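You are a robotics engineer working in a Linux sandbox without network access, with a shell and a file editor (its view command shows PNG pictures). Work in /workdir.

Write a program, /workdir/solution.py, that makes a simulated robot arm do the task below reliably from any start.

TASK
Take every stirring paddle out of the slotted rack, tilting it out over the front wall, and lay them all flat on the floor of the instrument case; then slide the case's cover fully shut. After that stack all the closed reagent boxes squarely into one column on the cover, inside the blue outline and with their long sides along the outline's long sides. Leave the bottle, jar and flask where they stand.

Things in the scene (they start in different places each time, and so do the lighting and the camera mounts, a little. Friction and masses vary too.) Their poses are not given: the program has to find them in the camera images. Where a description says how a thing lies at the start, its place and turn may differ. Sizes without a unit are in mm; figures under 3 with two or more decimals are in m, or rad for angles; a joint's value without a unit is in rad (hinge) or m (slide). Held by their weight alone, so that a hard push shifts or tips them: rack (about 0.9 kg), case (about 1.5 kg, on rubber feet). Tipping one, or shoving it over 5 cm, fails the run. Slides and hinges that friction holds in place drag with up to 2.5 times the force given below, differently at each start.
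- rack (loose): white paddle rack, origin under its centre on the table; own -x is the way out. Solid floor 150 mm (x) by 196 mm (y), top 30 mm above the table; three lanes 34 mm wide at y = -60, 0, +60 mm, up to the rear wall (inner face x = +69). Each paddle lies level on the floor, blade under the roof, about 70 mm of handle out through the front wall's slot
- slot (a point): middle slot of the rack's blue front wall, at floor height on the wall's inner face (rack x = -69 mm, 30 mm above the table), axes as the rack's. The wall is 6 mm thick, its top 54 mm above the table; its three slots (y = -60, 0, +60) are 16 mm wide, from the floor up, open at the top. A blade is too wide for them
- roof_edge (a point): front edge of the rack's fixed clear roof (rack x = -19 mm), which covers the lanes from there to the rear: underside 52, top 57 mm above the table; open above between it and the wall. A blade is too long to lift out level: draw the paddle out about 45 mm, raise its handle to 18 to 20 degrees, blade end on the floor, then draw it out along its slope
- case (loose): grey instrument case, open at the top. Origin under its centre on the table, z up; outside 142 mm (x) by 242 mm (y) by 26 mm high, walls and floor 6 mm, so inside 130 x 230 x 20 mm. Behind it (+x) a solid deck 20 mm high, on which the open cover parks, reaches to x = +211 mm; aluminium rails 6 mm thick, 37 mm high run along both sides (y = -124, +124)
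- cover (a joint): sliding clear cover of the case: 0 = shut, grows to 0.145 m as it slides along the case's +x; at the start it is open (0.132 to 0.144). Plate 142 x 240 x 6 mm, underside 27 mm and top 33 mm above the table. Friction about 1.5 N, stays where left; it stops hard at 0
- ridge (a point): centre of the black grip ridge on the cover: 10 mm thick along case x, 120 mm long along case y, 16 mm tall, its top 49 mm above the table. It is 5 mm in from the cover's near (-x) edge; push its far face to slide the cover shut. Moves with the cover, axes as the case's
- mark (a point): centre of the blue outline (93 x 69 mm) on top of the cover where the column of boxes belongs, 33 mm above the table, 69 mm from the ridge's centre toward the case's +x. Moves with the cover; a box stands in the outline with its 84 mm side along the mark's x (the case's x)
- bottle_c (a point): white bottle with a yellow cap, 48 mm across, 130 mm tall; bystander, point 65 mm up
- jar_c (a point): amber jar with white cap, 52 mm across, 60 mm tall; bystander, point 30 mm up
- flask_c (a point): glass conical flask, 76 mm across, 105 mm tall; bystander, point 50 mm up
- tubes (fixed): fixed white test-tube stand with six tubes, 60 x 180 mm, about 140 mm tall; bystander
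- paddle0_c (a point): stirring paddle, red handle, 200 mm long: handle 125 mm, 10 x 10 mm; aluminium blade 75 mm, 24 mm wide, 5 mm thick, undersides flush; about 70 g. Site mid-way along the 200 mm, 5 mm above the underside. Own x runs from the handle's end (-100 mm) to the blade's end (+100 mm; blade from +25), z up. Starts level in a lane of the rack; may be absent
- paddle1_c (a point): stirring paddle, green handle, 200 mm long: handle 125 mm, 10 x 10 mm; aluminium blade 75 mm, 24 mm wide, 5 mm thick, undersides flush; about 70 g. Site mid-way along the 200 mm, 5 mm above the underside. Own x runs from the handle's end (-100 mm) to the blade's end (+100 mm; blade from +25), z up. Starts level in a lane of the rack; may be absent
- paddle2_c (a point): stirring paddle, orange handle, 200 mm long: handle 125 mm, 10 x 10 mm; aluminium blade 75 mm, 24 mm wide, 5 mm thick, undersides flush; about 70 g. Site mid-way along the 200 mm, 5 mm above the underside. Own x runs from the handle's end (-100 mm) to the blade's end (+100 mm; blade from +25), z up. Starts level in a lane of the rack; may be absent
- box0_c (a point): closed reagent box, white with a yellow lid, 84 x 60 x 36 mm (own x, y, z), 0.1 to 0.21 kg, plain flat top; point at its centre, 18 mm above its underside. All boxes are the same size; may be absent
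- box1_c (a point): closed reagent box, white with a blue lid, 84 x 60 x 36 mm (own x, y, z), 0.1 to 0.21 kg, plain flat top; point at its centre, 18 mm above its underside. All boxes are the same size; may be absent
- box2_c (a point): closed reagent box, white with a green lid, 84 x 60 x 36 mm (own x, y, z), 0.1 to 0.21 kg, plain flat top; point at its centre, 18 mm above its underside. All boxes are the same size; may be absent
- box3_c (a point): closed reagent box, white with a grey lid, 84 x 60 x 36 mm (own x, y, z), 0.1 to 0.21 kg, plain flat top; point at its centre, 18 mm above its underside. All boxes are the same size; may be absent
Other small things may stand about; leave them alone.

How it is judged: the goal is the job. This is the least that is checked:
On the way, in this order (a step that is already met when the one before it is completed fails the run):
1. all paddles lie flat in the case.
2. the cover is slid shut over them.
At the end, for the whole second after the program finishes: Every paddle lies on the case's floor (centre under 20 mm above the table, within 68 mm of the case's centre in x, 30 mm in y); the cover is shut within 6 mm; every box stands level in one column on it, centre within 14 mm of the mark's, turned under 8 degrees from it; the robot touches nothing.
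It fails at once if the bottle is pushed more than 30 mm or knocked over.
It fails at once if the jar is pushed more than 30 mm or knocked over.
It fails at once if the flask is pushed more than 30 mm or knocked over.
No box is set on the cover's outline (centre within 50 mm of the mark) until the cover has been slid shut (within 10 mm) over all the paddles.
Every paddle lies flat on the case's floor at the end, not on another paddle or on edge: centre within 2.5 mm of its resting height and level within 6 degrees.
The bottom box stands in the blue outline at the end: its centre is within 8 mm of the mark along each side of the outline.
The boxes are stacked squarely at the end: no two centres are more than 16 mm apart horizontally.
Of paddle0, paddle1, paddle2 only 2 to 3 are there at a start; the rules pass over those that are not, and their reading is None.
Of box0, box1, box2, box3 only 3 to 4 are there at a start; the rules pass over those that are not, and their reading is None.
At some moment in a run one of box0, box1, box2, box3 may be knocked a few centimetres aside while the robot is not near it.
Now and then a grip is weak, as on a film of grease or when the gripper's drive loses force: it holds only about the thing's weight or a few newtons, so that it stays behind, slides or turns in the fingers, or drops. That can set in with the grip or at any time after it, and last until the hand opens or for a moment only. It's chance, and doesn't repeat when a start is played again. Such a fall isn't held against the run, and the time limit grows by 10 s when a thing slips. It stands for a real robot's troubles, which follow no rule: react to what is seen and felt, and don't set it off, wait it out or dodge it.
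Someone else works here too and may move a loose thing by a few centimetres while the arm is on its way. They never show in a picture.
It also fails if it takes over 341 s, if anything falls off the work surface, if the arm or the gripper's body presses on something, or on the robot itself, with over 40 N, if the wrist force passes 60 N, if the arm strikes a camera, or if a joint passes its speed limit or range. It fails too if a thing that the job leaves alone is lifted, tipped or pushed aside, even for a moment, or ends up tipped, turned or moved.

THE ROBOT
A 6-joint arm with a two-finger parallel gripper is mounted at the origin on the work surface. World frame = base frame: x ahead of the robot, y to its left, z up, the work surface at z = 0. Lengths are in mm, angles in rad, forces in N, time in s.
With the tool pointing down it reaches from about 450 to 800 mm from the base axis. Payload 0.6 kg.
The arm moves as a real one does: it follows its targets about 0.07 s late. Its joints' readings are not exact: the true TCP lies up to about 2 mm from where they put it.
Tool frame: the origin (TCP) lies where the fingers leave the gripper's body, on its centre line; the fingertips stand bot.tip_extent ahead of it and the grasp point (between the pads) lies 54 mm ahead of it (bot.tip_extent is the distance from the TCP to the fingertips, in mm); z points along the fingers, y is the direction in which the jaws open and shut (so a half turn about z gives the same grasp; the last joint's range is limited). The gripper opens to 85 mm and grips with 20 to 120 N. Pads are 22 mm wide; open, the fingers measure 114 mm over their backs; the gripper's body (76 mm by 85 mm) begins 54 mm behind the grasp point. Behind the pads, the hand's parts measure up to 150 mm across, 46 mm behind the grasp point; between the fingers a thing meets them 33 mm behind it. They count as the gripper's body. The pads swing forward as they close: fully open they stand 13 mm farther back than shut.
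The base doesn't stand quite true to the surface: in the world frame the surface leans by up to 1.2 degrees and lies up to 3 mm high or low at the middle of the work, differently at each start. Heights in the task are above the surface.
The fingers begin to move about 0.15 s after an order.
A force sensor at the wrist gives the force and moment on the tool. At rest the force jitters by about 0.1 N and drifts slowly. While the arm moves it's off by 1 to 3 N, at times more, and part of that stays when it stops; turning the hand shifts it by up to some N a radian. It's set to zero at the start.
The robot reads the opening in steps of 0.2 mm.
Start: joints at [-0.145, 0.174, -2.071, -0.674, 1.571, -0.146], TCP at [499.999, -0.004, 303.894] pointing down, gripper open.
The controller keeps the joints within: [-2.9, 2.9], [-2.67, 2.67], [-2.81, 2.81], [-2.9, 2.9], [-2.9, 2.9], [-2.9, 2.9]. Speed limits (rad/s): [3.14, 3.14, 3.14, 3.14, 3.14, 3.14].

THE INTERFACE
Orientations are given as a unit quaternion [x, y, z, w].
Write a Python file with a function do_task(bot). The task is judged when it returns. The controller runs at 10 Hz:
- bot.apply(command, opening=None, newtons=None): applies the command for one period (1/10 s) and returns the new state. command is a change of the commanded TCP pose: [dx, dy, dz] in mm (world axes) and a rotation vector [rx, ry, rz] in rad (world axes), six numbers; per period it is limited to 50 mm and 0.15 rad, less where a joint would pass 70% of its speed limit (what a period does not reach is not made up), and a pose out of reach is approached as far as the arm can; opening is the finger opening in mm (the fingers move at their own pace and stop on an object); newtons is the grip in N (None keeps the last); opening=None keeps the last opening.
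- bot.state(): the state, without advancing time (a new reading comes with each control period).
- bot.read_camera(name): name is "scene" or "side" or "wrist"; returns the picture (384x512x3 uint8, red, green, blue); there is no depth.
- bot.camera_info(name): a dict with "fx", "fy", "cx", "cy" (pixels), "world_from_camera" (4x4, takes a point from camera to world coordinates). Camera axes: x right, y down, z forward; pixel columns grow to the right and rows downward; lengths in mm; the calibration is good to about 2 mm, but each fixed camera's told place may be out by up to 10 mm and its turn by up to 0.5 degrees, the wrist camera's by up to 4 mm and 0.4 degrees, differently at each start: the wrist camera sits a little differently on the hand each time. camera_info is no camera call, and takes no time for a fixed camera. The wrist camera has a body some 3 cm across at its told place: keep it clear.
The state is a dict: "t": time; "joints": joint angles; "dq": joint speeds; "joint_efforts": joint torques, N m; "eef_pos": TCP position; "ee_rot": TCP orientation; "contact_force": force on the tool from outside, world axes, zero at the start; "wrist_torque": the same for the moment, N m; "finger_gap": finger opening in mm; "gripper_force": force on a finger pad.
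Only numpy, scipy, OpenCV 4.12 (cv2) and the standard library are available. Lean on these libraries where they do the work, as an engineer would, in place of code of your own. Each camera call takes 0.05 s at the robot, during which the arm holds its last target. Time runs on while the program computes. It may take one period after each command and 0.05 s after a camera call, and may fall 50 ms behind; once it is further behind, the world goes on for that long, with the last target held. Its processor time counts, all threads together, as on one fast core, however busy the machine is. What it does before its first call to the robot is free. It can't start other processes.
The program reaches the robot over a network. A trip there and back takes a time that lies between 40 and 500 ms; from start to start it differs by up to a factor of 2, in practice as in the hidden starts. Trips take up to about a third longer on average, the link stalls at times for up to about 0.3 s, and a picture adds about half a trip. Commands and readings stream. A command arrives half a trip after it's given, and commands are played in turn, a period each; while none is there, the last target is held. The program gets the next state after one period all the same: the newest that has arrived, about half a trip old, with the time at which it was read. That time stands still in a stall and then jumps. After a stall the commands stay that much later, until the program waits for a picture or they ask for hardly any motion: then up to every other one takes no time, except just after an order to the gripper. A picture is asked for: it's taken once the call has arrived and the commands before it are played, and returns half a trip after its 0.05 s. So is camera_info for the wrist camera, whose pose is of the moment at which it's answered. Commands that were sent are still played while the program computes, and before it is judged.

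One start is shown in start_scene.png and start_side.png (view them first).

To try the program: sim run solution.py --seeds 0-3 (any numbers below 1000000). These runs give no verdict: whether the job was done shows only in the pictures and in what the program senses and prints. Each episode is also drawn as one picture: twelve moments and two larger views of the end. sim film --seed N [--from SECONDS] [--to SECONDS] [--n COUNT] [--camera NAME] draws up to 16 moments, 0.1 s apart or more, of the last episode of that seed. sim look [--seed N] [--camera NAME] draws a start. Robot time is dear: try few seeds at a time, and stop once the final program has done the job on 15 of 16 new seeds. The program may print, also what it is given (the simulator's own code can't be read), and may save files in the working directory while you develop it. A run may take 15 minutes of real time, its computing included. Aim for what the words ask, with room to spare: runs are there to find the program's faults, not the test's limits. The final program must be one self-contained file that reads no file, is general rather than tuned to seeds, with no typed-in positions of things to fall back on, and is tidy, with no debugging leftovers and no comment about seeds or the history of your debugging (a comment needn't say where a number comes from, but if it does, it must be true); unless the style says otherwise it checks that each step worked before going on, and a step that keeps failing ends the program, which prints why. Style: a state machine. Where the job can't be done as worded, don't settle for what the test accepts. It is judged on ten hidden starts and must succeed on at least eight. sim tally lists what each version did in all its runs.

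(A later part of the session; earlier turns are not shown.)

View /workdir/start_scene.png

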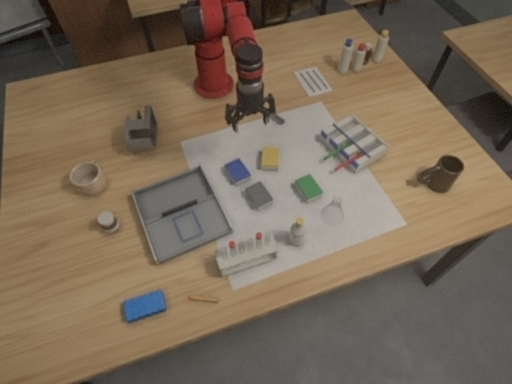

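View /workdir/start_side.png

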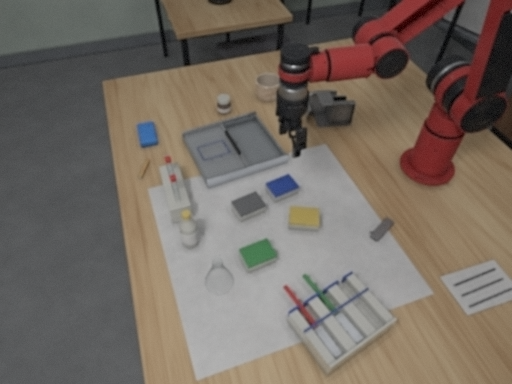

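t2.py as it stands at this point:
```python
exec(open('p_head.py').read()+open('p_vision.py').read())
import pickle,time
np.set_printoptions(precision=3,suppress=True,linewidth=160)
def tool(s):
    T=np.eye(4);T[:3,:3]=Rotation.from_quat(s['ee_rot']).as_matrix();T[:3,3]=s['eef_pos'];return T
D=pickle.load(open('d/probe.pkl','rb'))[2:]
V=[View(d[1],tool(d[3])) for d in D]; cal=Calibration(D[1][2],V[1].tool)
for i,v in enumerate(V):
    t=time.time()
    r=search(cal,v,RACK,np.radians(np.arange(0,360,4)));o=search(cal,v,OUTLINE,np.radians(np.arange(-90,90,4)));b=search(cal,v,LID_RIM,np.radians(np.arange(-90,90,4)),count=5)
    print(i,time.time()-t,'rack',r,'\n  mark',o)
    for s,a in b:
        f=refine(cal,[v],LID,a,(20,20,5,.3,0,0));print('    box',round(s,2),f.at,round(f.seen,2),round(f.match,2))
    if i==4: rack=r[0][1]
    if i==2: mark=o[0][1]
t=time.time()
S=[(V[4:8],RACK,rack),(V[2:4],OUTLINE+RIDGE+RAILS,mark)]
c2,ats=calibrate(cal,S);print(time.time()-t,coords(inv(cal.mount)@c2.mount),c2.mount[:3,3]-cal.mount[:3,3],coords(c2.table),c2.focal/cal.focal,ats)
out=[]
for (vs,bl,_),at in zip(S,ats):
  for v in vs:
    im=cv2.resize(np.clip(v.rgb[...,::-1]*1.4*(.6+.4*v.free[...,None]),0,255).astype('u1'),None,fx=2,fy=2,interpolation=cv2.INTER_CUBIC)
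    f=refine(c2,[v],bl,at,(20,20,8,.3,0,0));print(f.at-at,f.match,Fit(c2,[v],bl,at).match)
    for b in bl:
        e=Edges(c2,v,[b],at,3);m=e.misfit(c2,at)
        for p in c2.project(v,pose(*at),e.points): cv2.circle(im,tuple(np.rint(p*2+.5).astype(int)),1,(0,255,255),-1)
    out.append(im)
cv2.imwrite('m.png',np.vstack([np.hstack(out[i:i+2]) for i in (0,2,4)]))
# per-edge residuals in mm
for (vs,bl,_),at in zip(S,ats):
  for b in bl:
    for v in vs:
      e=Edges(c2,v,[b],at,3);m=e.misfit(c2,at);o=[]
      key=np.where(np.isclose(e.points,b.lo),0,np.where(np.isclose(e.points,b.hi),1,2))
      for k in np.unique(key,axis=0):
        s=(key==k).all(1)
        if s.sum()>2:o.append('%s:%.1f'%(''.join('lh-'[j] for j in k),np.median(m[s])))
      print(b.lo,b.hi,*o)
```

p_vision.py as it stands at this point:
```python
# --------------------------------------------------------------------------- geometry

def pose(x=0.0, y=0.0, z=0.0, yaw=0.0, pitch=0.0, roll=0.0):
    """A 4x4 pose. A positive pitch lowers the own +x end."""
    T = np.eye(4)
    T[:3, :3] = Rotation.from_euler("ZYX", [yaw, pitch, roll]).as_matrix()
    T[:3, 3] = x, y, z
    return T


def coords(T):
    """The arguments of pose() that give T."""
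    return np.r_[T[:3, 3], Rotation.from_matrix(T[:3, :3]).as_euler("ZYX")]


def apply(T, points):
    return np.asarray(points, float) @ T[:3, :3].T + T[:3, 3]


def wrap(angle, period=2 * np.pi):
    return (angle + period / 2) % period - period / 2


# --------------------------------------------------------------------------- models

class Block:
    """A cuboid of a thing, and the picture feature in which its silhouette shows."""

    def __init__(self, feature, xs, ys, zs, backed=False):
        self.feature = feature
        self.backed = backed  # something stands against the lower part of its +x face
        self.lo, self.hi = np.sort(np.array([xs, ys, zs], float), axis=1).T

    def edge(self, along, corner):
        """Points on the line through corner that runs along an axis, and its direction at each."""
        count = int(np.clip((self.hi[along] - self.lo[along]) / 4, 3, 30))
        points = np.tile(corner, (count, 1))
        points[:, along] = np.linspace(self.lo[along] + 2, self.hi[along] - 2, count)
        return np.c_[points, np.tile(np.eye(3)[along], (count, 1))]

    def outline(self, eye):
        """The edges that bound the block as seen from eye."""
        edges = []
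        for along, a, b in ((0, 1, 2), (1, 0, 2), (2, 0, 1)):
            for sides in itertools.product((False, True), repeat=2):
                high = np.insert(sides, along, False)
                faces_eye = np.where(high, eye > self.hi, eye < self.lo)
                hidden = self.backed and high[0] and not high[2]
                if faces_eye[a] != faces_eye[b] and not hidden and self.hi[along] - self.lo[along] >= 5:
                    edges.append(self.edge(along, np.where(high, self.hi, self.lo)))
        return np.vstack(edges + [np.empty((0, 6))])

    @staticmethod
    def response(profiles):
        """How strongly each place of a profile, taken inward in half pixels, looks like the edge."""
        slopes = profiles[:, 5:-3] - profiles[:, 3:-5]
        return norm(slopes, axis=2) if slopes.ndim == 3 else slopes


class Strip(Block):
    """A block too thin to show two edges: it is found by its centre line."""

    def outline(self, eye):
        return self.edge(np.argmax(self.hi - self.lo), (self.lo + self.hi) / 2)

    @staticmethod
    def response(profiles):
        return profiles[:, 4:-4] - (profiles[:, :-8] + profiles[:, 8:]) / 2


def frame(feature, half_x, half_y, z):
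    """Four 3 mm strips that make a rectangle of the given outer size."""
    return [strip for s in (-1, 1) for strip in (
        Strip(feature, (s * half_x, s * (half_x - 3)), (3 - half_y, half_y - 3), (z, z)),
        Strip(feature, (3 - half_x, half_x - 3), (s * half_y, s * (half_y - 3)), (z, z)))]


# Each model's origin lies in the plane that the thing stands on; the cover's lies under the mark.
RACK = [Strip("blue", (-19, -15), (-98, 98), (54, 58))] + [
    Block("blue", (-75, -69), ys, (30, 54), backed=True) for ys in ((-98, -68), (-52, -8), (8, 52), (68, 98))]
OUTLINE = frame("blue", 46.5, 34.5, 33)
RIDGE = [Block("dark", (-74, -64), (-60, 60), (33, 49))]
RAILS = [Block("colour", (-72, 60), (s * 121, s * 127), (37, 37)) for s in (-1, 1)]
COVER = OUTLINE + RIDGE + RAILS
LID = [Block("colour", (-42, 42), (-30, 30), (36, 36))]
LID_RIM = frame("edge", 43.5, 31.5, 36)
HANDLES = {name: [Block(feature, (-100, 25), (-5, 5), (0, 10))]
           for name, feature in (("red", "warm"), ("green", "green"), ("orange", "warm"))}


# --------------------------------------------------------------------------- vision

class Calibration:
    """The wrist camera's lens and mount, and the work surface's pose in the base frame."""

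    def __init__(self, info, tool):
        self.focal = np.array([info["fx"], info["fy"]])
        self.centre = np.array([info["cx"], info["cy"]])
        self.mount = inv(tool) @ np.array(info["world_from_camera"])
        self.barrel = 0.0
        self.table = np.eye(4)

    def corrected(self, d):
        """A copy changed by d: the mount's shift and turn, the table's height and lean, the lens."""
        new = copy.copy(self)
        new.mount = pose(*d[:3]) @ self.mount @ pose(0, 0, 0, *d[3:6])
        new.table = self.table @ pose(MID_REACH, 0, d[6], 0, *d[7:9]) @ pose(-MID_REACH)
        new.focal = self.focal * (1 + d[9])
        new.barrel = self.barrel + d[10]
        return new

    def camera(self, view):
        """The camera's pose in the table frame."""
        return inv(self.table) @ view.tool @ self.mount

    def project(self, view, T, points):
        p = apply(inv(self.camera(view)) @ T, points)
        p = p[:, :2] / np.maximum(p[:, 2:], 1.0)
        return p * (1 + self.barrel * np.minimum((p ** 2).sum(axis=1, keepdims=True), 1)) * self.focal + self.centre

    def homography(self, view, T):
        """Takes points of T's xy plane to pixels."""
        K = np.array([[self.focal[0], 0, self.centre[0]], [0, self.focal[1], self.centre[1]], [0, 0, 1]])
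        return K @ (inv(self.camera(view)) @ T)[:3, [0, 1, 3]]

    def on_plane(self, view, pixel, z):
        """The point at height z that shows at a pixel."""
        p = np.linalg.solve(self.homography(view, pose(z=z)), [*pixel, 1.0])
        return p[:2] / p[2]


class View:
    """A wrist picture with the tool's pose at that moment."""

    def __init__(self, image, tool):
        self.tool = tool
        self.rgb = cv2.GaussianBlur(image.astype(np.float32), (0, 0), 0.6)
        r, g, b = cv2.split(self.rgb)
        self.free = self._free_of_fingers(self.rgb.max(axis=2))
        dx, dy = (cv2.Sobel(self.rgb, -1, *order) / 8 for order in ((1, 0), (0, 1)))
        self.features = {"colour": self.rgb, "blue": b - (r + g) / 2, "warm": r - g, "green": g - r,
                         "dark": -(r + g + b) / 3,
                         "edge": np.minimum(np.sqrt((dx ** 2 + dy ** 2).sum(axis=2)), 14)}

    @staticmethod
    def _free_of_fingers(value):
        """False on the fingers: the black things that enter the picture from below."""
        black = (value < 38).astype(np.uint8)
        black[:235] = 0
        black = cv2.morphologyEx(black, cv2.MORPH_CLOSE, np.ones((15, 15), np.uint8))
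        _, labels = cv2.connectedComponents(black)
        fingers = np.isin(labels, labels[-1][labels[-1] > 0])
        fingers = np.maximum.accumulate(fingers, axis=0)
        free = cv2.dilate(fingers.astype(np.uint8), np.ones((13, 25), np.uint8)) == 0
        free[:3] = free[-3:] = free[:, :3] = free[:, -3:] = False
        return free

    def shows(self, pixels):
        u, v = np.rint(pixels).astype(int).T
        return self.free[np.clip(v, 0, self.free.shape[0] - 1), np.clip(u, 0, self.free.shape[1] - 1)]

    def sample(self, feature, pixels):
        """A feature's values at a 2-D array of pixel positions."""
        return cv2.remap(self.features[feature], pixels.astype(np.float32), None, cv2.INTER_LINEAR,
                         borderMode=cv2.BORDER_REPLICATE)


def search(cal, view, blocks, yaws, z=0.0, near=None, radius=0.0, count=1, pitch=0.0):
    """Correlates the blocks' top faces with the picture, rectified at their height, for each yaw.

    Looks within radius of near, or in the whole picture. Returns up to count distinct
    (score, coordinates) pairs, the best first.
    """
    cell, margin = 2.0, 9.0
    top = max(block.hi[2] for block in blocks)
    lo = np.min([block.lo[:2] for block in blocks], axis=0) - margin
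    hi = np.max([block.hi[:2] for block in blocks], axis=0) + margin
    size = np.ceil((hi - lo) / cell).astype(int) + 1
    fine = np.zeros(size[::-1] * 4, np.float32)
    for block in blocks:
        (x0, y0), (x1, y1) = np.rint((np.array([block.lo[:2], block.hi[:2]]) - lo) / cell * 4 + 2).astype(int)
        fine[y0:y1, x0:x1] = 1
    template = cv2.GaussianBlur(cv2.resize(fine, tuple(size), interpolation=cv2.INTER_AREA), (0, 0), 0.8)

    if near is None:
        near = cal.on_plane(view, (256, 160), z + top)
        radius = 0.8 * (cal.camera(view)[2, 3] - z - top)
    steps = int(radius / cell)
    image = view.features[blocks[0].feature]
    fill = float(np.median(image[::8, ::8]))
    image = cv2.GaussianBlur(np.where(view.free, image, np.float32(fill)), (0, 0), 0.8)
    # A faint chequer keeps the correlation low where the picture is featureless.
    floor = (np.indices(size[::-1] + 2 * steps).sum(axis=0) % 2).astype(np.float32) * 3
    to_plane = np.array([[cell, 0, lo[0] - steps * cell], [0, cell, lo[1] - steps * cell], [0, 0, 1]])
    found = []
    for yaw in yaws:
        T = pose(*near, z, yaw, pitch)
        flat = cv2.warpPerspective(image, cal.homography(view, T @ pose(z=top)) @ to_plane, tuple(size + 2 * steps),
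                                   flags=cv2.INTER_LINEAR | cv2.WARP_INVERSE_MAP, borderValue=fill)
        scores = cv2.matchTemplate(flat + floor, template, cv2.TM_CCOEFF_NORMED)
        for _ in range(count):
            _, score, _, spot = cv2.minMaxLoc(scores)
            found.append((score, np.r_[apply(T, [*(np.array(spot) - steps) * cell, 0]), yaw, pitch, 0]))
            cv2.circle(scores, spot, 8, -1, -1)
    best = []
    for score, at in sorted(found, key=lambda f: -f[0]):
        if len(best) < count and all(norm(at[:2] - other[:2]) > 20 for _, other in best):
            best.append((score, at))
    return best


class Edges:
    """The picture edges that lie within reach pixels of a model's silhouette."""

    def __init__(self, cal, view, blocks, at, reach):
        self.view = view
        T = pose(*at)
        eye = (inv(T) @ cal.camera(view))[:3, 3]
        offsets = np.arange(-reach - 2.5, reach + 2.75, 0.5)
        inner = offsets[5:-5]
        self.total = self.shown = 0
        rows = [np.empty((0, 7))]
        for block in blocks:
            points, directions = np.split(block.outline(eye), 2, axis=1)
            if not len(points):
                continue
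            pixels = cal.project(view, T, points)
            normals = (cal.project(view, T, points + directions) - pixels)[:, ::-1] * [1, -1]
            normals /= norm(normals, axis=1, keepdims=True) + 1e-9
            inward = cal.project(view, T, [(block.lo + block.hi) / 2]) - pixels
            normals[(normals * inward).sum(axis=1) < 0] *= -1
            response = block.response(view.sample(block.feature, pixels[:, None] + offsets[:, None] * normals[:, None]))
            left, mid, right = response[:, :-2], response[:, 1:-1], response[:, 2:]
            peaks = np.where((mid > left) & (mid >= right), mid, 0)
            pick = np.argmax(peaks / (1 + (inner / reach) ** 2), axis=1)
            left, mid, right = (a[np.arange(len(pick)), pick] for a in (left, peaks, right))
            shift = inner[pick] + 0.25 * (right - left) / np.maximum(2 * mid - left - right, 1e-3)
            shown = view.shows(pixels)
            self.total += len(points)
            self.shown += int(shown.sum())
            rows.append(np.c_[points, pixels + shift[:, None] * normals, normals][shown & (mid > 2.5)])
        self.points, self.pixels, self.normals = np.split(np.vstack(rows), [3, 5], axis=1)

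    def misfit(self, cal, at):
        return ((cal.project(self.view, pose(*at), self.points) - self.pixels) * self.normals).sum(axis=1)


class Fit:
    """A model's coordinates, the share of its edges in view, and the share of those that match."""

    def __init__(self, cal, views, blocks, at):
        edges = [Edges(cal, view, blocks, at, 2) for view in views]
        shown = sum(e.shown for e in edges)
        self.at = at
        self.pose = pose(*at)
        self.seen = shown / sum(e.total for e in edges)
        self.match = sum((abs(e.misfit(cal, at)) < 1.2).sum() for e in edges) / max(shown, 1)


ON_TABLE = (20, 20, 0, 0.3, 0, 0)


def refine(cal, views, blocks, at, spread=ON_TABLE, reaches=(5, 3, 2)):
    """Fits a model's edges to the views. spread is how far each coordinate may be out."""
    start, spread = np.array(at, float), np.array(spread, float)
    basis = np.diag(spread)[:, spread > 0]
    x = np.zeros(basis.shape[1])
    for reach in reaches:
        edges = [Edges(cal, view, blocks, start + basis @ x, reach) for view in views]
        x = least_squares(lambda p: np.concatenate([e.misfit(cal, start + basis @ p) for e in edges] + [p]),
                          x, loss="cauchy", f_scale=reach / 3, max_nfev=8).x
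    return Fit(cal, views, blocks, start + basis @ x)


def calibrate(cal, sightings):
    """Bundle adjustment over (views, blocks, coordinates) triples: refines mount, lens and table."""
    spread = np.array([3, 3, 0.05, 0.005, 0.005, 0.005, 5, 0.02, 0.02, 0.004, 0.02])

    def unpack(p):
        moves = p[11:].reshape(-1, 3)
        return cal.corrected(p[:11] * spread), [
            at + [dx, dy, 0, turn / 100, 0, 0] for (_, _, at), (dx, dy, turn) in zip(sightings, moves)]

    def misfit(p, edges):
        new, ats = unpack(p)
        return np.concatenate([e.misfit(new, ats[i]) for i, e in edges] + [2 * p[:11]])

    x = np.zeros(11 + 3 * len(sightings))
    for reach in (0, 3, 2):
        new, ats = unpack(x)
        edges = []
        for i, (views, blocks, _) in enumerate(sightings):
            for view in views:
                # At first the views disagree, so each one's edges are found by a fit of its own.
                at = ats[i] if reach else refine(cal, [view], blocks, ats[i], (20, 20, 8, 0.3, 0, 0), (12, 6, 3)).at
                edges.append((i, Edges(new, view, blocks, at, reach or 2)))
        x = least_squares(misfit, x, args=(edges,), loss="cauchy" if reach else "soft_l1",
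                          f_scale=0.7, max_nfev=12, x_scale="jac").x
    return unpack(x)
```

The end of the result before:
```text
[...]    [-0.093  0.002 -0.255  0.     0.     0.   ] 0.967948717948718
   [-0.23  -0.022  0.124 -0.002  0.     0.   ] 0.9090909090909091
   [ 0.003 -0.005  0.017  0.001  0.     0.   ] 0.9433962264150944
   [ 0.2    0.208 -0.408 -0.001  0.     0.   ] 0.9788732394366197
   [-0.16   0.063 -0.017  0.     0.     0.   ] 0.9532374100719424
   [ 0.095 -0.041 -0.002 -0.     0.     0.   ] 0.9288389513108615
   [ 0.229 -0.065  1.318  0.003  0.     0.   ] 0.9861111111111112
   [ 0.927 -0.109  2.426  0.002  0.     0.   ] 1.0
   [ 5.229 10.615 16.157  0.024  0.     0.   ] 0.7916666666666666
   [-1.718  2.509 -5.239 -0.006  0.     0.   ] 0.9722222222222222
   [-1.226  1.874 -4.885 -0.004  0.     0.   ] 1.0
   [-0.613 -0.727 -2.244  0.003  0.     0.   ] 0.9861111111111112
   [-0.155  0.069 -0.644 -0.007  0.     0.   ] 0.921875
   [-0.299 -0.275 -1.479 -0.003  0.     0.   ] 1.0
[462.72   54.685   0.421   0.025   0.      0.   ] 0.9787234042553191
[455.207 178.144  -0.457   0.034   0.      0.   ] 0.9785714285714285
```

```bash
cd /workdir; python3 - <<'E'
s=open('p_vision.py').read()
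s=s.replace('''        self.barrel = 0.0
''','').replace('''        new.barrel = self.barrel + d[10]
''','').replace("height and lean, the lens.","height and lean, the zoom.").replace('''        p = p[:, :2] / np.maximum(p[:, 2:], 1.0)
        return p * (1 + self.barrel * np.minimum((p ** 2).sum(axis=1, keepdims=True), 1)) * self.focal + self.centre''','''        return p[:, :2] / np.maximum(p[:, 2:], 1.0) * self.focal + self.centre''')
s=s.replace("0.02, 0.004, 0.02])","0.02, 0.004])").replace("p[11:]","p[10:]").replace("p[:11]","p[:10]").replace("np.zeros(11 +","np.zeros(10 +")
open('p_vision.py','w').write(s)
E
cat > p_arm.py <<'E'


# --------------------------------------------------------------------------- the arm

class Arm:
    """Moves the hand in the table frame.

    The hand's frame lies midway between the shut fingertips: z up along the tool, y across the jaws,
    x toward the wrist camera.
    """

    def __init__(self, bot):
        self.bot = bot
        self.state = bot.state()
        self.command = self.tool()
        self.tool_in_hand = pose(z=bot.tip_extent, roll=np.pi)
        self.table = np.eye(4)

    def tool(self):
        """The tool's pose in the base frame, as last read."""
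        T = pose(*self.state["eef_pos"])
        T[:3, :3] = Rotation.from_quat(self.state["ee_rot"]).as_matrix()
        return T

    def hand_of(self, tool):
        return inv(self.table) @ tool @ inv(self.tool_in_hand)

    @property
    def hand(self):
        """The hand's commanded pose."""
        return self.hand_of(self.command)

    @property
    def force(self):
        return np.array(self.state["contact_force"], float)

    @property
    def gap(self):
        return self.state["finger_gap"]

    def step(self, hand=None, opening=None, newtons=None):
        """One control period. Returns whether it brought a new reading."""
        target = self.command if hand is None else self.table @ hand @ self.tool_in_hand
        turn = Rotation.from_matrix(target[:3, :3] @ self.command[:3, :3].T).as_rotvec()
        before = self.state["t"]
        self.state = self.bot.apply([*(target[:3, 3] - self.command[:3, 3]), *turn], opening, newtons)
        self.command = target
        return self.state["t"] > before

    def settle(self):
        """Waits until the arm stands at its target. If it rests elsewhere, that becomes the target."""
        still = 0
        for _ in range(25):
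            if not self.step():
                continue
            still = still + 1 if np.abs(self.state["dq"]).max() < 0.015 else 0
            if still and norm(self.tool()[:3, 3] - self.command[:3, 3]) < 0.5:
                return
            if still >= 8:
                self.command = self.tool()
                return

    def move(self, *waypoints, speed=FAST, turn=1.1, limit=None, settle=True):
        """Follows the hand poses with rounded corners. Stops and returns False if the force changes by limit."""
        knots = np.array([coords(T) for T in (self.hand, *waypoints)])
        legs = np.diff(knots, axis=0)
        periods = 10 * np.maximum(norm(legs[:, :3], axis=1) / speed, norm(legs[:, 3:], axis=1) / turn)
        times = np.r_[0, np.cumsum(periods + 1e-6)]
        path = interp1d(times, knots, axis=0)(np.linspace(0, times[-1], int(np.ceil(times[-1])) + 1))
        blend = np.hanning(7 if speed > 100 else 5)[1:-1]
        path = np.pad(path, ((len(blend) - 2, len(blend) - 1), (0, 0)), mode="edge")
        path = np.stack([np.convolve(column, blend / blend.sum(), "valid") for column in path.T], axis=1)
        rest = self.force
        for point in path:
            fresh = self.step(pose(*point))
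            while limit and not fresh:
                fresh = self.step()
            if limit and norm(self.force - rest) > limit:
                self.step(self.hand_of(self.tool()))
                self.settle()
                return False
        if settle:
            self.settle()
        return not (limit and norm(self.force - rest) > limit)

    def feel(self, direction, distance, newtons=3.0, speed=8.0):
        """Creeps along a direction until a force opposes it. Returns the hand's pose at the touch, or None."""
        direction = np.asarray(direction, float)
        start, rest = self.hand, self.force
        steps = int(np.ceil(distance / speed * 10))
        for done in np.r_[np.linspace(0, distance, steps + 1)[1:], [distance] * 4]:
            fresh = self.step(pose(*direction * done) @ start)
            while not fresh:
                fresh = self.step()
            if (rest - self.force) @ direction > newtons:
                touch = pose(*direction * ((self.hand_of(self.tool()) - start)[:3, 3] @ direction)) @ start
                self.step(touch)
                return touch
        return None

    def rise(self, height, speed=FAST, settle=False):
        """Goes straight up to a height, unless the hand is higher already."""
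        lift = height - self.hand[2, 3]
        if lift > 0:
            self.move(pose(z=lift) @ self.hand, speed=speed, settle=settle)

    def travel(self, target, clearance, speed=FAST, settle=True):
        """Goes to a hand pose, crossing no lower than clearance."""
        ends = (self.hand, target)
        above = [pose(z=max(clearance - T[2, 3], 0)) @ T for T in ends]
        self.move(*above, target, speed=speed, settle=settle)

    def fingers(self, opening, newtons=None, wait=True):
        """Orders an opening and waits until the fingers stand."""
        self.step(opening=opening, newtons=newtons)
        gaps = []
        while wait and len(gaps) < 20:
            if self.step():
                gaps.append(self.gap)
                if abs(self.gap - opening) < 1 or len(gaps) >= 7 and np.ptp(gaps[-3:]) < 0.5:
                    return

    def picture(self):
        image = self.bot.read_camera("wrist")
        self.state = self.bot.state()
        return View(image, self.tool())
E
cat > p_head.py <<'E'
"""Lays the stirring paddles in the case, shuts its cover and stacks the reagent boxes on it.

Things are found by fitting their models to the wrist camera's pictures. The camera's mount and the
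lean of the table are calibrated from those pictures and one touch. Poses are in the table's frame,
in mm and rad. The job is a state machine, in which each state checks its work and names the next.
"""
import copy
import itertools
from collections import Counter

import cv2
import numpy as np
from numpy.linalg import inv, norm
from scipy.interpolate import interp1d
from scipy.optimize import least_squares
from scipy.spatial.transform import Rotation

cv2.setNumThreads(1)

MIN_REACH, MID_REACH = 440.0, 600.0
FAST, CARRY, SLOW = 280.0, 200.0, 45.0  # mm/s
SAFE_HEIGHT = 150.0  # fingertips this high clear every bystander


E
cat > probe2.py <<'E'
def do_task(bot):
    np.set_printoptions(precision=3,suppress=True,linewidth=160)
    arm=Arm(bot); V=[]
    for az in (0,.45,-.45):
        arm.move(pose(yaw=az)@pose(585,-20,420)); V.append(arm.picture()); print(arm.state['t'],coords(arm.hand),coords(arm.hand_of(arm.tool())))
        if az==0: cal=Calibration(bot.camera_info('wrist'),arm.tool()); print(cal.mount[:3,3])
    rack=search(cal,V[1],RACK,np.radians(np.arange(0,360,4)))[0]; mark=search(cal,V[2],OUTLINE,np.radians(np.arange(-90,90,4)))[0];print(rack,mark)
    rack=rack[1];mark=mark[1]
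    def look(T,z,yaw,ahead=35):
        arm.move(pose(*T[:2,3],z-142,yaw)@pose(ahead-71,-23));V.append(arm.picture());print(arm.state['t'],np.array(arm.state['joints']));return V[-1]
    C=[look(pose(*mark)@pose(-70),370,mark[3]+s*np.pi/2) for s in (-1,1)]
    Rk=[look(pose(*rack)@pose(-55),300,rack[3]+s) for s in (-np.pi,0)]
    cal,(rack,mark)=calibrate(cal,[(Rk+[V[1]],RACK,rack),(C+[V[2]],COVER,mark)]); arm.table=cal.table
    print(coords(cal.table),cal.mount[:3,3],arm.state['t'])
    arm.fingers(0,60,False)
    for T,z in ((pose(*rack)@pose(30,30),57),(pose(*mark)@pose(-140),6),(pose(*mark),33)):
        T=pose(*T[:2,3],z,coords(T)[3])
        arm.travel(pose(z=10)@T,150)
        t=arm.feel([0,0,-1],20,3,6);print('touch',None if t is None else t[2,3]-z,arm.state['t'])
        arm.settle()
    arm.rise(100)
E
cat > dev.py <<'E'


# ---- dev recorder
import pickle as _pk, time as _tm
class _Rec:
    def __init__(s,bot): s.b=bot; s.log=[]; s.pics=[]; s.tip_extent=bot.tip_extent; s.notes=[]
    def apply(s,c,o=None,n=None):
        st=s.b.apply(c,o,n); s.log.append((list(c),o,n,st)); return st
    def state(s): return s.b.state()
    def camera_info(s,n): s.info=s.b.camera_info(n); return s.info
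    def read_camera(s,n):
        im=s.b.read_camera(n); s.pics.append((im,s.b.state())); return im
_do=do_task
def do_task(bot):
    global REC
    REC=r=_Rec(bot); tag='%s_%d'%(TAG,int(bot.camera_info('scene')['fx']*1000)%100000); print('tag',tag)
    try: _do(r)
    finally:
        j=globals().get('JOB')
        _pk.dump(dict(log=r.log,pics=r.pics,info=r.info,cal=vars(j.cal) if j else None),open('d/%s.pkl'%tag,'wb'))
E
(cat p_head.py p_vision.py p_arm.py probe2.py; echo "TAG='p2'"; cat dev.py) > run.py; sim run run.py --seeds 4-5
```

```text
seed 4: ran (37.22 s, 0.93 s of it while the program computed)
  peaks (forces smoothed over 0.04 s; joint_speed as a share of its limit): {'wrist_N': 27.01, 'joint_speed': 0.48}
  printed:
    tag p2_60178
    2.275 [589.892 -20.725 424.978   0.     -0.014  -0.002] [589.97  -20.715 425.052   0.     -0.014  -0.002]
    [ 70.885 -22.794 -69.194]
    4.3167 [535.461 236.446 420.      0.45    0.      0.   ] [535.557 236.437 420.192   0.45   -0.001   0.   ]
    7.0333 [ 518.062 -272.464  420.      -0.45     0.       0.   ] [ 518.019 -272.406  420.434   -0.45    -0.001   -0.   ]
    (0.6945401430130005, array([568.44 , 349.517,   0.   ,   1.466,   0.   ,   0.   ])) (0.7701027393341064, array([ 640.895, -305.948,    0.   ,   -0.105,    0.   ,    0.   ]))
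    9.85 [-0.559  0.448 -1.683 -0.56   1.571  1.115]
    13.6417 [-0.625  0.62  -1.387 -0.436  1.571 -2.092]
    17.8 [ 0.436  0.627 -1.665 -0.722  1.57   2.11 ]
    21.6333 [ 0.301  0.625 -1.672 -0.726  1.571 -1.166]
    [ 0.001  0.    -3.786 -0.     0.002  0.002] [ 69.927 -22.859 -69.194] 21.6333
    touch 6.758613726643958 24.95
    touch 10.768917038414244 30.4583
    touch 9.59019224166515 33.8417
seed 5: ran (38.2 s, 0.98 s of it while the program computed)
  peaks (forces smoothed over 0.04 s; joint_speed as a share of its limit): {'wrist_N': 18.54, 'joint_speed': 0.45}
  printed:
    tag p2_60178
    1.7583 [585. -20. 420.   0.   0.   0.] [585.847 -20.103 420.639  -0.     -0.004  -0.001]
    [ 70.894 -22.757 -69.316]
    4.3 [536.693 236.24  421.112   0.45   -0.005  -0.001] [536.698 236.241 421.107   0.45   -0.005  -0.001]
    7.1333 [ 518.062 -272.464  420.      -0.45     0.       0.   ] [ 518.018 -272.25   420.124   -0.45    -0.       0.   ]
    (0.7561405301094055, array([588.358, 353.107,   0.   ,   1.396,   0.   ,   0.   ])) (0.854724109172821, array([ 639.848, -219.065,    0.   ,   -0.105,    0.   ,    0.   ]))
    10.1417 [-0.431  0.369 -1.808 -0.607  1.571  1.244]
    14.325 [-0.514  0.52  -1.563 -0.512  1.571 -1.981]
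    18.3917 [ 0.431  0.668 -1.585 -0.683  1.571  2.176]
    22.2333 [ 0.3    0.653 -1.616 -0.698  1.571 -1.098]
    [ 0.009 -0.    -6.545  0.    -0.005  0.019] [ 68.597 -23.833 -69.316] 22.2333
    touch 2.5868745649012226 25.9583
    touch 4.36364937706162 31.6583
    touch 3.794437857466491 35.5583
seed 4 drawn, picture: /workdir/pics/film_3_4.png
seed 5 drawn, picture: /workdir/pics/film_3_5.png
2 run
```

```bash
cd /workdir; sed -i "s/int(bot.camera_info('scene')\['fx'\]\*1000)%100000/int(bot.camera_info('scene')['world_from_camera'][0][3]*1000)%100000/" dev.py; python3 - <<'E'
import pickle,numpy as np
np.set_printoptions(precision=3,suppress=True,linewidth=160)
D=pickle.load(open('d/p2_60178.pkl','rb'))
z=0
for c,o,n,s in D['log']:
    z+=c[2]
    if s['t']>23.8 and s['t']<36.5 and s['eef_pos'][2]<150: print('%.2f %.2f'%(s['t'],z+303.894),s['eef_pos'],s['contact_force'],s['wrist_torque'],s['finger_gap'],round(s['gripper_force'],1))
E
```

View /workdir/pics/film_3_4.png

```text
23.86 143.68 [560.089 388.008 145.862] [-0.574 -0.171 -1.449] [-0.048  0.031  0.016] 0.0 0.0
23.96 143.68 [560.905 388.414 143.536] [-0.486 -0.651 -0.246] [-0.046  0.011  0.016] 0.0 0.0
24.05 143.68 [561.502 388.769 144.544] [ 0.025 -0.379  0.446] [-0.041  0.002  0.026] 0.0 0.0
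24.15 143.68 [561.394 388.375 143.959] [-0.305 -0.811 -0.356] [-0.056  0.032  0.02 ] 0.0 0.0
24.24 143.68 [561.717 388.266 144.382] [ 0.006 -0.506  0.259] [-0.046  0.012  0.02 ] 0.0 0.0
24.35 143.68 [561.53  387.946 143.898] [-0.309 -0.473 -0.162] [-0.047  0.028  0.022] 0.0 0.0
24.46 143.09 [561.588 387.882 143.972] [-0.095 -0.338 -0.03 ] [-0.041  0.011  0.018] 0.0 0.0
24.56 142.50 [561.534 387.807 143.845] [-0.223 -0.472 -0.24 ] [-0.042  0.014  0.014] 0.0 0.0
24.65 141.91 [561.708 387.902 143.797] [ 0.04  -0.404 -0.   ] [-0.05   0.007  0.02 ] 0.0 0.0
24.76 141.32 [561.548 387.819 142.64 ] [ 0.032 -0.42  -0.317] [-0.044  0.002  0.01 ] 0.0 0.0
24.86 140.73 [561.489 387.784 141.755] [ 0.019 -0.661 -0.207] [-0.043  0.002  0.021] 0.0 0.0
24.96 140.15 [561.491 387.788 141.064] [ 0.169 -0.39  -0.086] [-0.045 -0.006  0.016] 0.0 0.0
25.06 139.56 [561.48  387.777 140.381] [ 0.085 -0.267 -0.207] [-0.035 -0.003  0.012] 0.0 0.0
25.16 138.97 [561.483 387.785 139.759] [ 0.271 -0.834 -0.037] [-0.057 -0.011  0.022] 0.0 0.0
25.24 138.38 [561.476 387.803 139.251] [ 0.096 -0.565 -0.092] [-0.049  0.003  0.021] 0.0 0.0
25.36 137.79 [561.486 387.8   138.547] [ 0.153 -0.319 -0.006] [-0.037  0.003  0.027] 0.0 0.0
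25.46 137.21 [561.484 387.801 137.944] [-0.022 -0.318 -0.058] [-0.038  0.011  0.019] 0.0 0.0
25.56 136.62 [561.49  387.804 137.354] [-0.001 -0.369  0.067] [-0.045  0.009  0.025] 0.0 0.0
25.65 136.03 [561.493 387.802 136.806] [ 0.026 -0.388  0.027] [-0.05   0.025  0.009] 0.0 0.0
25.74 135.44 [561.506 387.817 136.292] [-1.293 -1.037  2.665] [-0.183  0.256  0.017] 0.0 1.5
25.86 134.85 [561.66  387.921 136.272] [-3.843 -2.787  6.054] [-0.507  0.819  0.023] 0.0 3.0
25.96 136.26 [561.876 388.058 136.264] [-3.989 -2.854  6.999] [-0.52   0.851  0.03 ] 0.0 3.5
26.04 136.26 [561.874 388.066 136.268] [-3.128 -2.229  5.72 ] [-0.415  0.668  0.026] 0.0 2.8
26.16 138.53 [561.864 388.051 136.297] [-0.514 -0.407  3.192] [-0.075  0.103  0.014] 0.0 1.6
26.26 147.58 [561.175 387.577 136.384] [ 0.02  -0.335 -0.244] [-0.041  0.008  0.011] -0.0 0.0
26.36 165.69 [560.041 387.029 141.32 ] [-0.224 -0.031 -1.501] [-0.049  0.021  0.004] 0.0 0.0
29.36 83.20 [ 501.211 -200.011  132.694] [-1.065 -0.625 -0.473] [-0.037  0.019  0.003] 0.0 0.0
29.45 80.94 [ 500.601 -199.26   109.672] [ 0.063 -0.314 -0.832] [-0.029 -0.018 -0.001] 0.0 0.0
29.56 80.94 [ 499.935 -198.471   90.339] [ 0.497 -0.093 -1.403] [-0.02  -0.005 -0.008] 0.0 0.0
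29.66 80.94 [ 500.234 -198.435   82.772] [ 0.158 -0.171 -1.133] [-0.021 -0.006 -0.005] 0.0 0.0
29.76 80.94 [ 500.633 -198.631   81.859] [-0.177 -0.312 -0.11 ] [-0.041  0.022  0.014] 0.0 0.0
29.85 80.94 [ 500.846 -198.777   82.195] [ 0.037 -0.523  0.305] [-0.021  0.016  0.015] 0.0 0.0
29.96 80.94 [ 500.756 -198.755   82.124] [ 0.239 -0.23   0.106] [-0.024  0.004  0.006] 0.0 0.0
30.06 80.94 [ 500.663 -198.726   82.053] [ 0.158 -0.289  0.209] [-0.018  0.003 -0.003] 0.0 0.0
30.15 80.94 [ 500.402 -198.585   81.777] [ 0.225 -0.257  0.044] [-0.024  0.003  0.003] 0.0 0.0
30.26 80.94 [ 500.113 -198.423   81.376] [ 0.257 -0.097  0.168] [-0.013 -0.005 -0.006] 0.0 0.0
30.36 80.94 [ 499.952 -198.435   81.18 ] [0.163 0.016 0.046] [-0.016 -0.014 -0.007] 0.0 0.0
30.45 80.35 [ 499.856 -198.502   81.092] [0.326 0.062 0.175] [-0.018 -0.011 -0.015] 0.0 0.0
30.56 79.76 [ 499.834 -198.579   80.99 ] [0.543 0.064 0.281] [-0.017 -0.023 -0.014] 0.0 0.0
30.66 79.17 [ 499.616 -198.494   80.2  ] [ 0.404 -0.042  0.153] [-0.018  0.001 -0.007] 0.0 0.0
30.76 78.59 [ 499.49  -198.428   79.48 ] [ 0.256  0.087 -0.06 ] [-0.01  -0.001  0.006] 0.0 0.0
30.85 78.00 [ 499.363 -198.351   78.844] [ 0.202 -0.138  0.023] [-0.032  0.002 -0.005] 0.0 0.0
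30.96 77.41 [ 499.282 -198.31    78.149] [ 0.204 -0.065 -0.27 ] [-0.029 -0.003 -0.006] 0.0 0.0
31.05 76.82 [ 499.448 -198.41    77.744] [ 0.347 -0.09  -0.087] [-0.023 -0.021 -0.015] 0.0 0.0
31.16 76.23 [ 499.565 -198.471   77.198] [ 0.171 -0.059  0.131] [-0.016 -0.014 -0.008] 0.0 0.0
31.26 75.64 [ 499.612 -198.501   76.635] [ 0.001 -0.319  0.149] [-0.016  0.007 -0.   ] 0.0 0.0
31.36 75.06 [ 499.646 -198.522   76.071] [ 0.218 -0.137 -0.002] [-0.017  0.011 -0.006] 0.0 0.0
31.46 74.47 [ 499.671 -198.528   75.5  ] [ 0.192 -0.288 -0.009] [-0.034 -0.006 -0.004] 0.0 0.0
31.55 73.88 [ 499.681 -198.526   75.308] [-3.729  1.518  6.434] [0.376 0.807 0.012] -0.0 3.2
31.66 75.30 [ 499.665 -198.508   75.247] [-8.067  3.692 12.816] [0.849 1.699 0.033] -0.0 6.4
31.76 75.30 [ 499.657 -198.501   75.225] [-9.788  4.571 15.188] [1.046 2.064 0.031] 0.0 7.6
31.86 77.60 [ 499.67  -198.523   75.305] [-4.533  2.241  6.884] [0.522 1.002 0.011] 0.0 3.4
31.96 86.81 [ 499.676 -198.529   75.396] [-0.376  0.284  0.79 ] [ 0.084  0.149 -0.009] -0.0 0.5
32.06 105.21 [ 499.233 -198.418   77.847] [-0.032 -0.312 -1.406] [-0.035  0.003  0.002] 0.0 0.0
32.16 130.52 [ 499.118 -198.472   88.851] [ 0.534 -0.719 -2.099] [-0.036 -0.006  0.007] 0.0 0.0
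32.26 158.14 [ 499.184 -198.915  108.773] [ 0.366  0.343 -1.166] [-0.035 -0.006  0.002] 0.0 0.0
32.36 183.58 [ 499.359 -199.57   135.227] [ 1.164  0.249 -0.172] [-0.035 -0.043 -0.008] 0.0 0.0
33.45 110.63 [ 636.504 -218.533  134.607] [-0.56  -0.84  -0.255] [-0.065 -0.019  0.008] 0.0 0.0
33.55 108.33 [ 635.868 -217.914  115.908] [-0.112 -0.659 -0.686] [-0.042 -0.011  0.011] 0.0 0.0
33.66 108.33 [ 635.934 -217.607  107.194] [ 0.194 -0.544 -1.293] [-0.032 -0.    -0.006] 0.0 0.0
33.76 108.33 [ 637.649 -218.042  108.119] [ 0.556 -0.444  0.128] [-0.022 -0.014 -0.012] 0.0 0.0
33.86 108.33 [ 638.384 -218.186  108.959] [ 0.328 -0.237  0.206] [-0.022 -0.034 -0.008] 0.0 0.0
33.94 108.33 [ 638.22  -217.982  108.586] [ 0.137 -0.17  -0.042] [-0.014  0.006 -0.007] 0.0 0.0
33.94 107.74 [ 638.22  -217.982  108.586] [ 0.137 -0.17  -0.042] [-0.014  0.006 -0.007] 0.0 0.0
34.16 107.74 [ 638.357 -217.934  108.772] [0.285 0.118 0.173] [-0.009 -0.005 -0.016] 0.0 0.0
34.26 107.15 [ 638.418 -217.94   108.548] [ 0.527 -0.031  0.308] [-0.011 -0.015  0.002] 0.0 0.0
34.35 106.56 [ 638.172 -217.813  107.789] [ 0.153 -0.025 -0.078] [-0.018 -0.003  0.002] 0.0 0.0
34.45 105.97 [ 638.359 -217.888  107.588] [ 0.182 -0.196  0.029] [-0.021 -0.003  0.001] 0.0 0.0
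34.56 105.39 [ 638.173 -217.784  106.513] [ 0.389 -0.132 -0.062] [-0.026 -0.009 -0.007] 0.0 0.0
34.66 104.80 [ 638.226 -217.797  105.94 ] [ 0.149 -0.098 -0.006] [-0.026  0.008 -0.006] 0.0 0.0
34.76 104.21 [ 638.29  -217.814  105.427] [ 0.133 -0.199  0.068] [-0.021  0.008  0.005] 0.0 0.0
34.86 103.62 [ 638.277 -217.793  104.801] [ 0.001 -0.113 -0.068] [-0.015  0.006  0.003] 0.0 0.0
34.96 103.03 [ 638.289 -217.792  104.223] [ 0.191 -0.17   0.084] [-0.026  0.    -0.007] 0.0 0.0
35.06 102.44 [ 638.295 -217.783  103.639] [-0.051 -0.027  0.012] [-0.007  0.007  0.003] 0.0 0.0
35.16 101.86 [ 638.303 -217.768  103.05 ] [ 0.229 -0.186 -0.063] [-0.02   0.002 -0.008] 0.0 0.0
35.26 101.27 [ 638.306 -217.762  102.467] [ 0.286 -0.42   0.104] [-0.035 -0.001 -0.001] 0.0 0.0
35.35 100.68 [ 638.358 -217.775  102.187] [-1.195  0.399  1.401] [0.063 0.258 0.004] -0.0 0.6
35.44 100.09 [ 638.544 -217.803  102.128] [-3.24   1.409  5.24 ] [0.299 0.73  0.007] -0.0 2.6
35.56 102.12 [ 639.006 -217.856  102.109] [-3.395  1.347  6.749] [0.357 0.73  0.013] -0.0 3.3
35.66 102.12 [ 639.31  -217.886  102.098] [-2.917  1.464  7.134] [0.338 0.667 0.011] -0.0 3.6
35.76 102.12 [ 639.16  -217.876  102.21 ] [ 0.984 -0.321  0.811] [-0.048 -0.184 -0.001] -0.0 0.5
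35.86 102.12 [ 639.022 -217.851  102.201] [ 1.158 -0.456  0.95 ] [-0.1   -0.21   0.002] 0.0 0.6
35.95 102.12 [ 638.935 -217.834  102.204] [ 1.096 -0.579  1.073] [-0.093 -0.2   -0.005] 0.0 0.6
36.05 102.12 [ 638.776 -217.771  102.196] [ 1.095 -0.474  0.99 ] [-0.096 -0.188  0.002] 0.0 0.5
36.15 103.88 [ 638.623 -217.709  102.194] [ 1.201 -0.376  1.009] [-0.097 -0.211 -0.007] 0.0 0.5
36.26 110.90 [ 638.475 -217.65   102.202] [ 1.365 -0.373  1.046] [-0.1   -0.199 -0.007] 0.0 0.5
36.36 124.94 [ 637.498 -217.185  102.496] [ 0.329 -0.26  -0.491] [-0.022 -0.009 -0.009] 0.0 0.0
36.46 142.49 [ 637.142 -217.051  108.623] [ 0.688 -0.274 -1.071] [-0.03  -0.045 -0.003] 0.0 0.0
```

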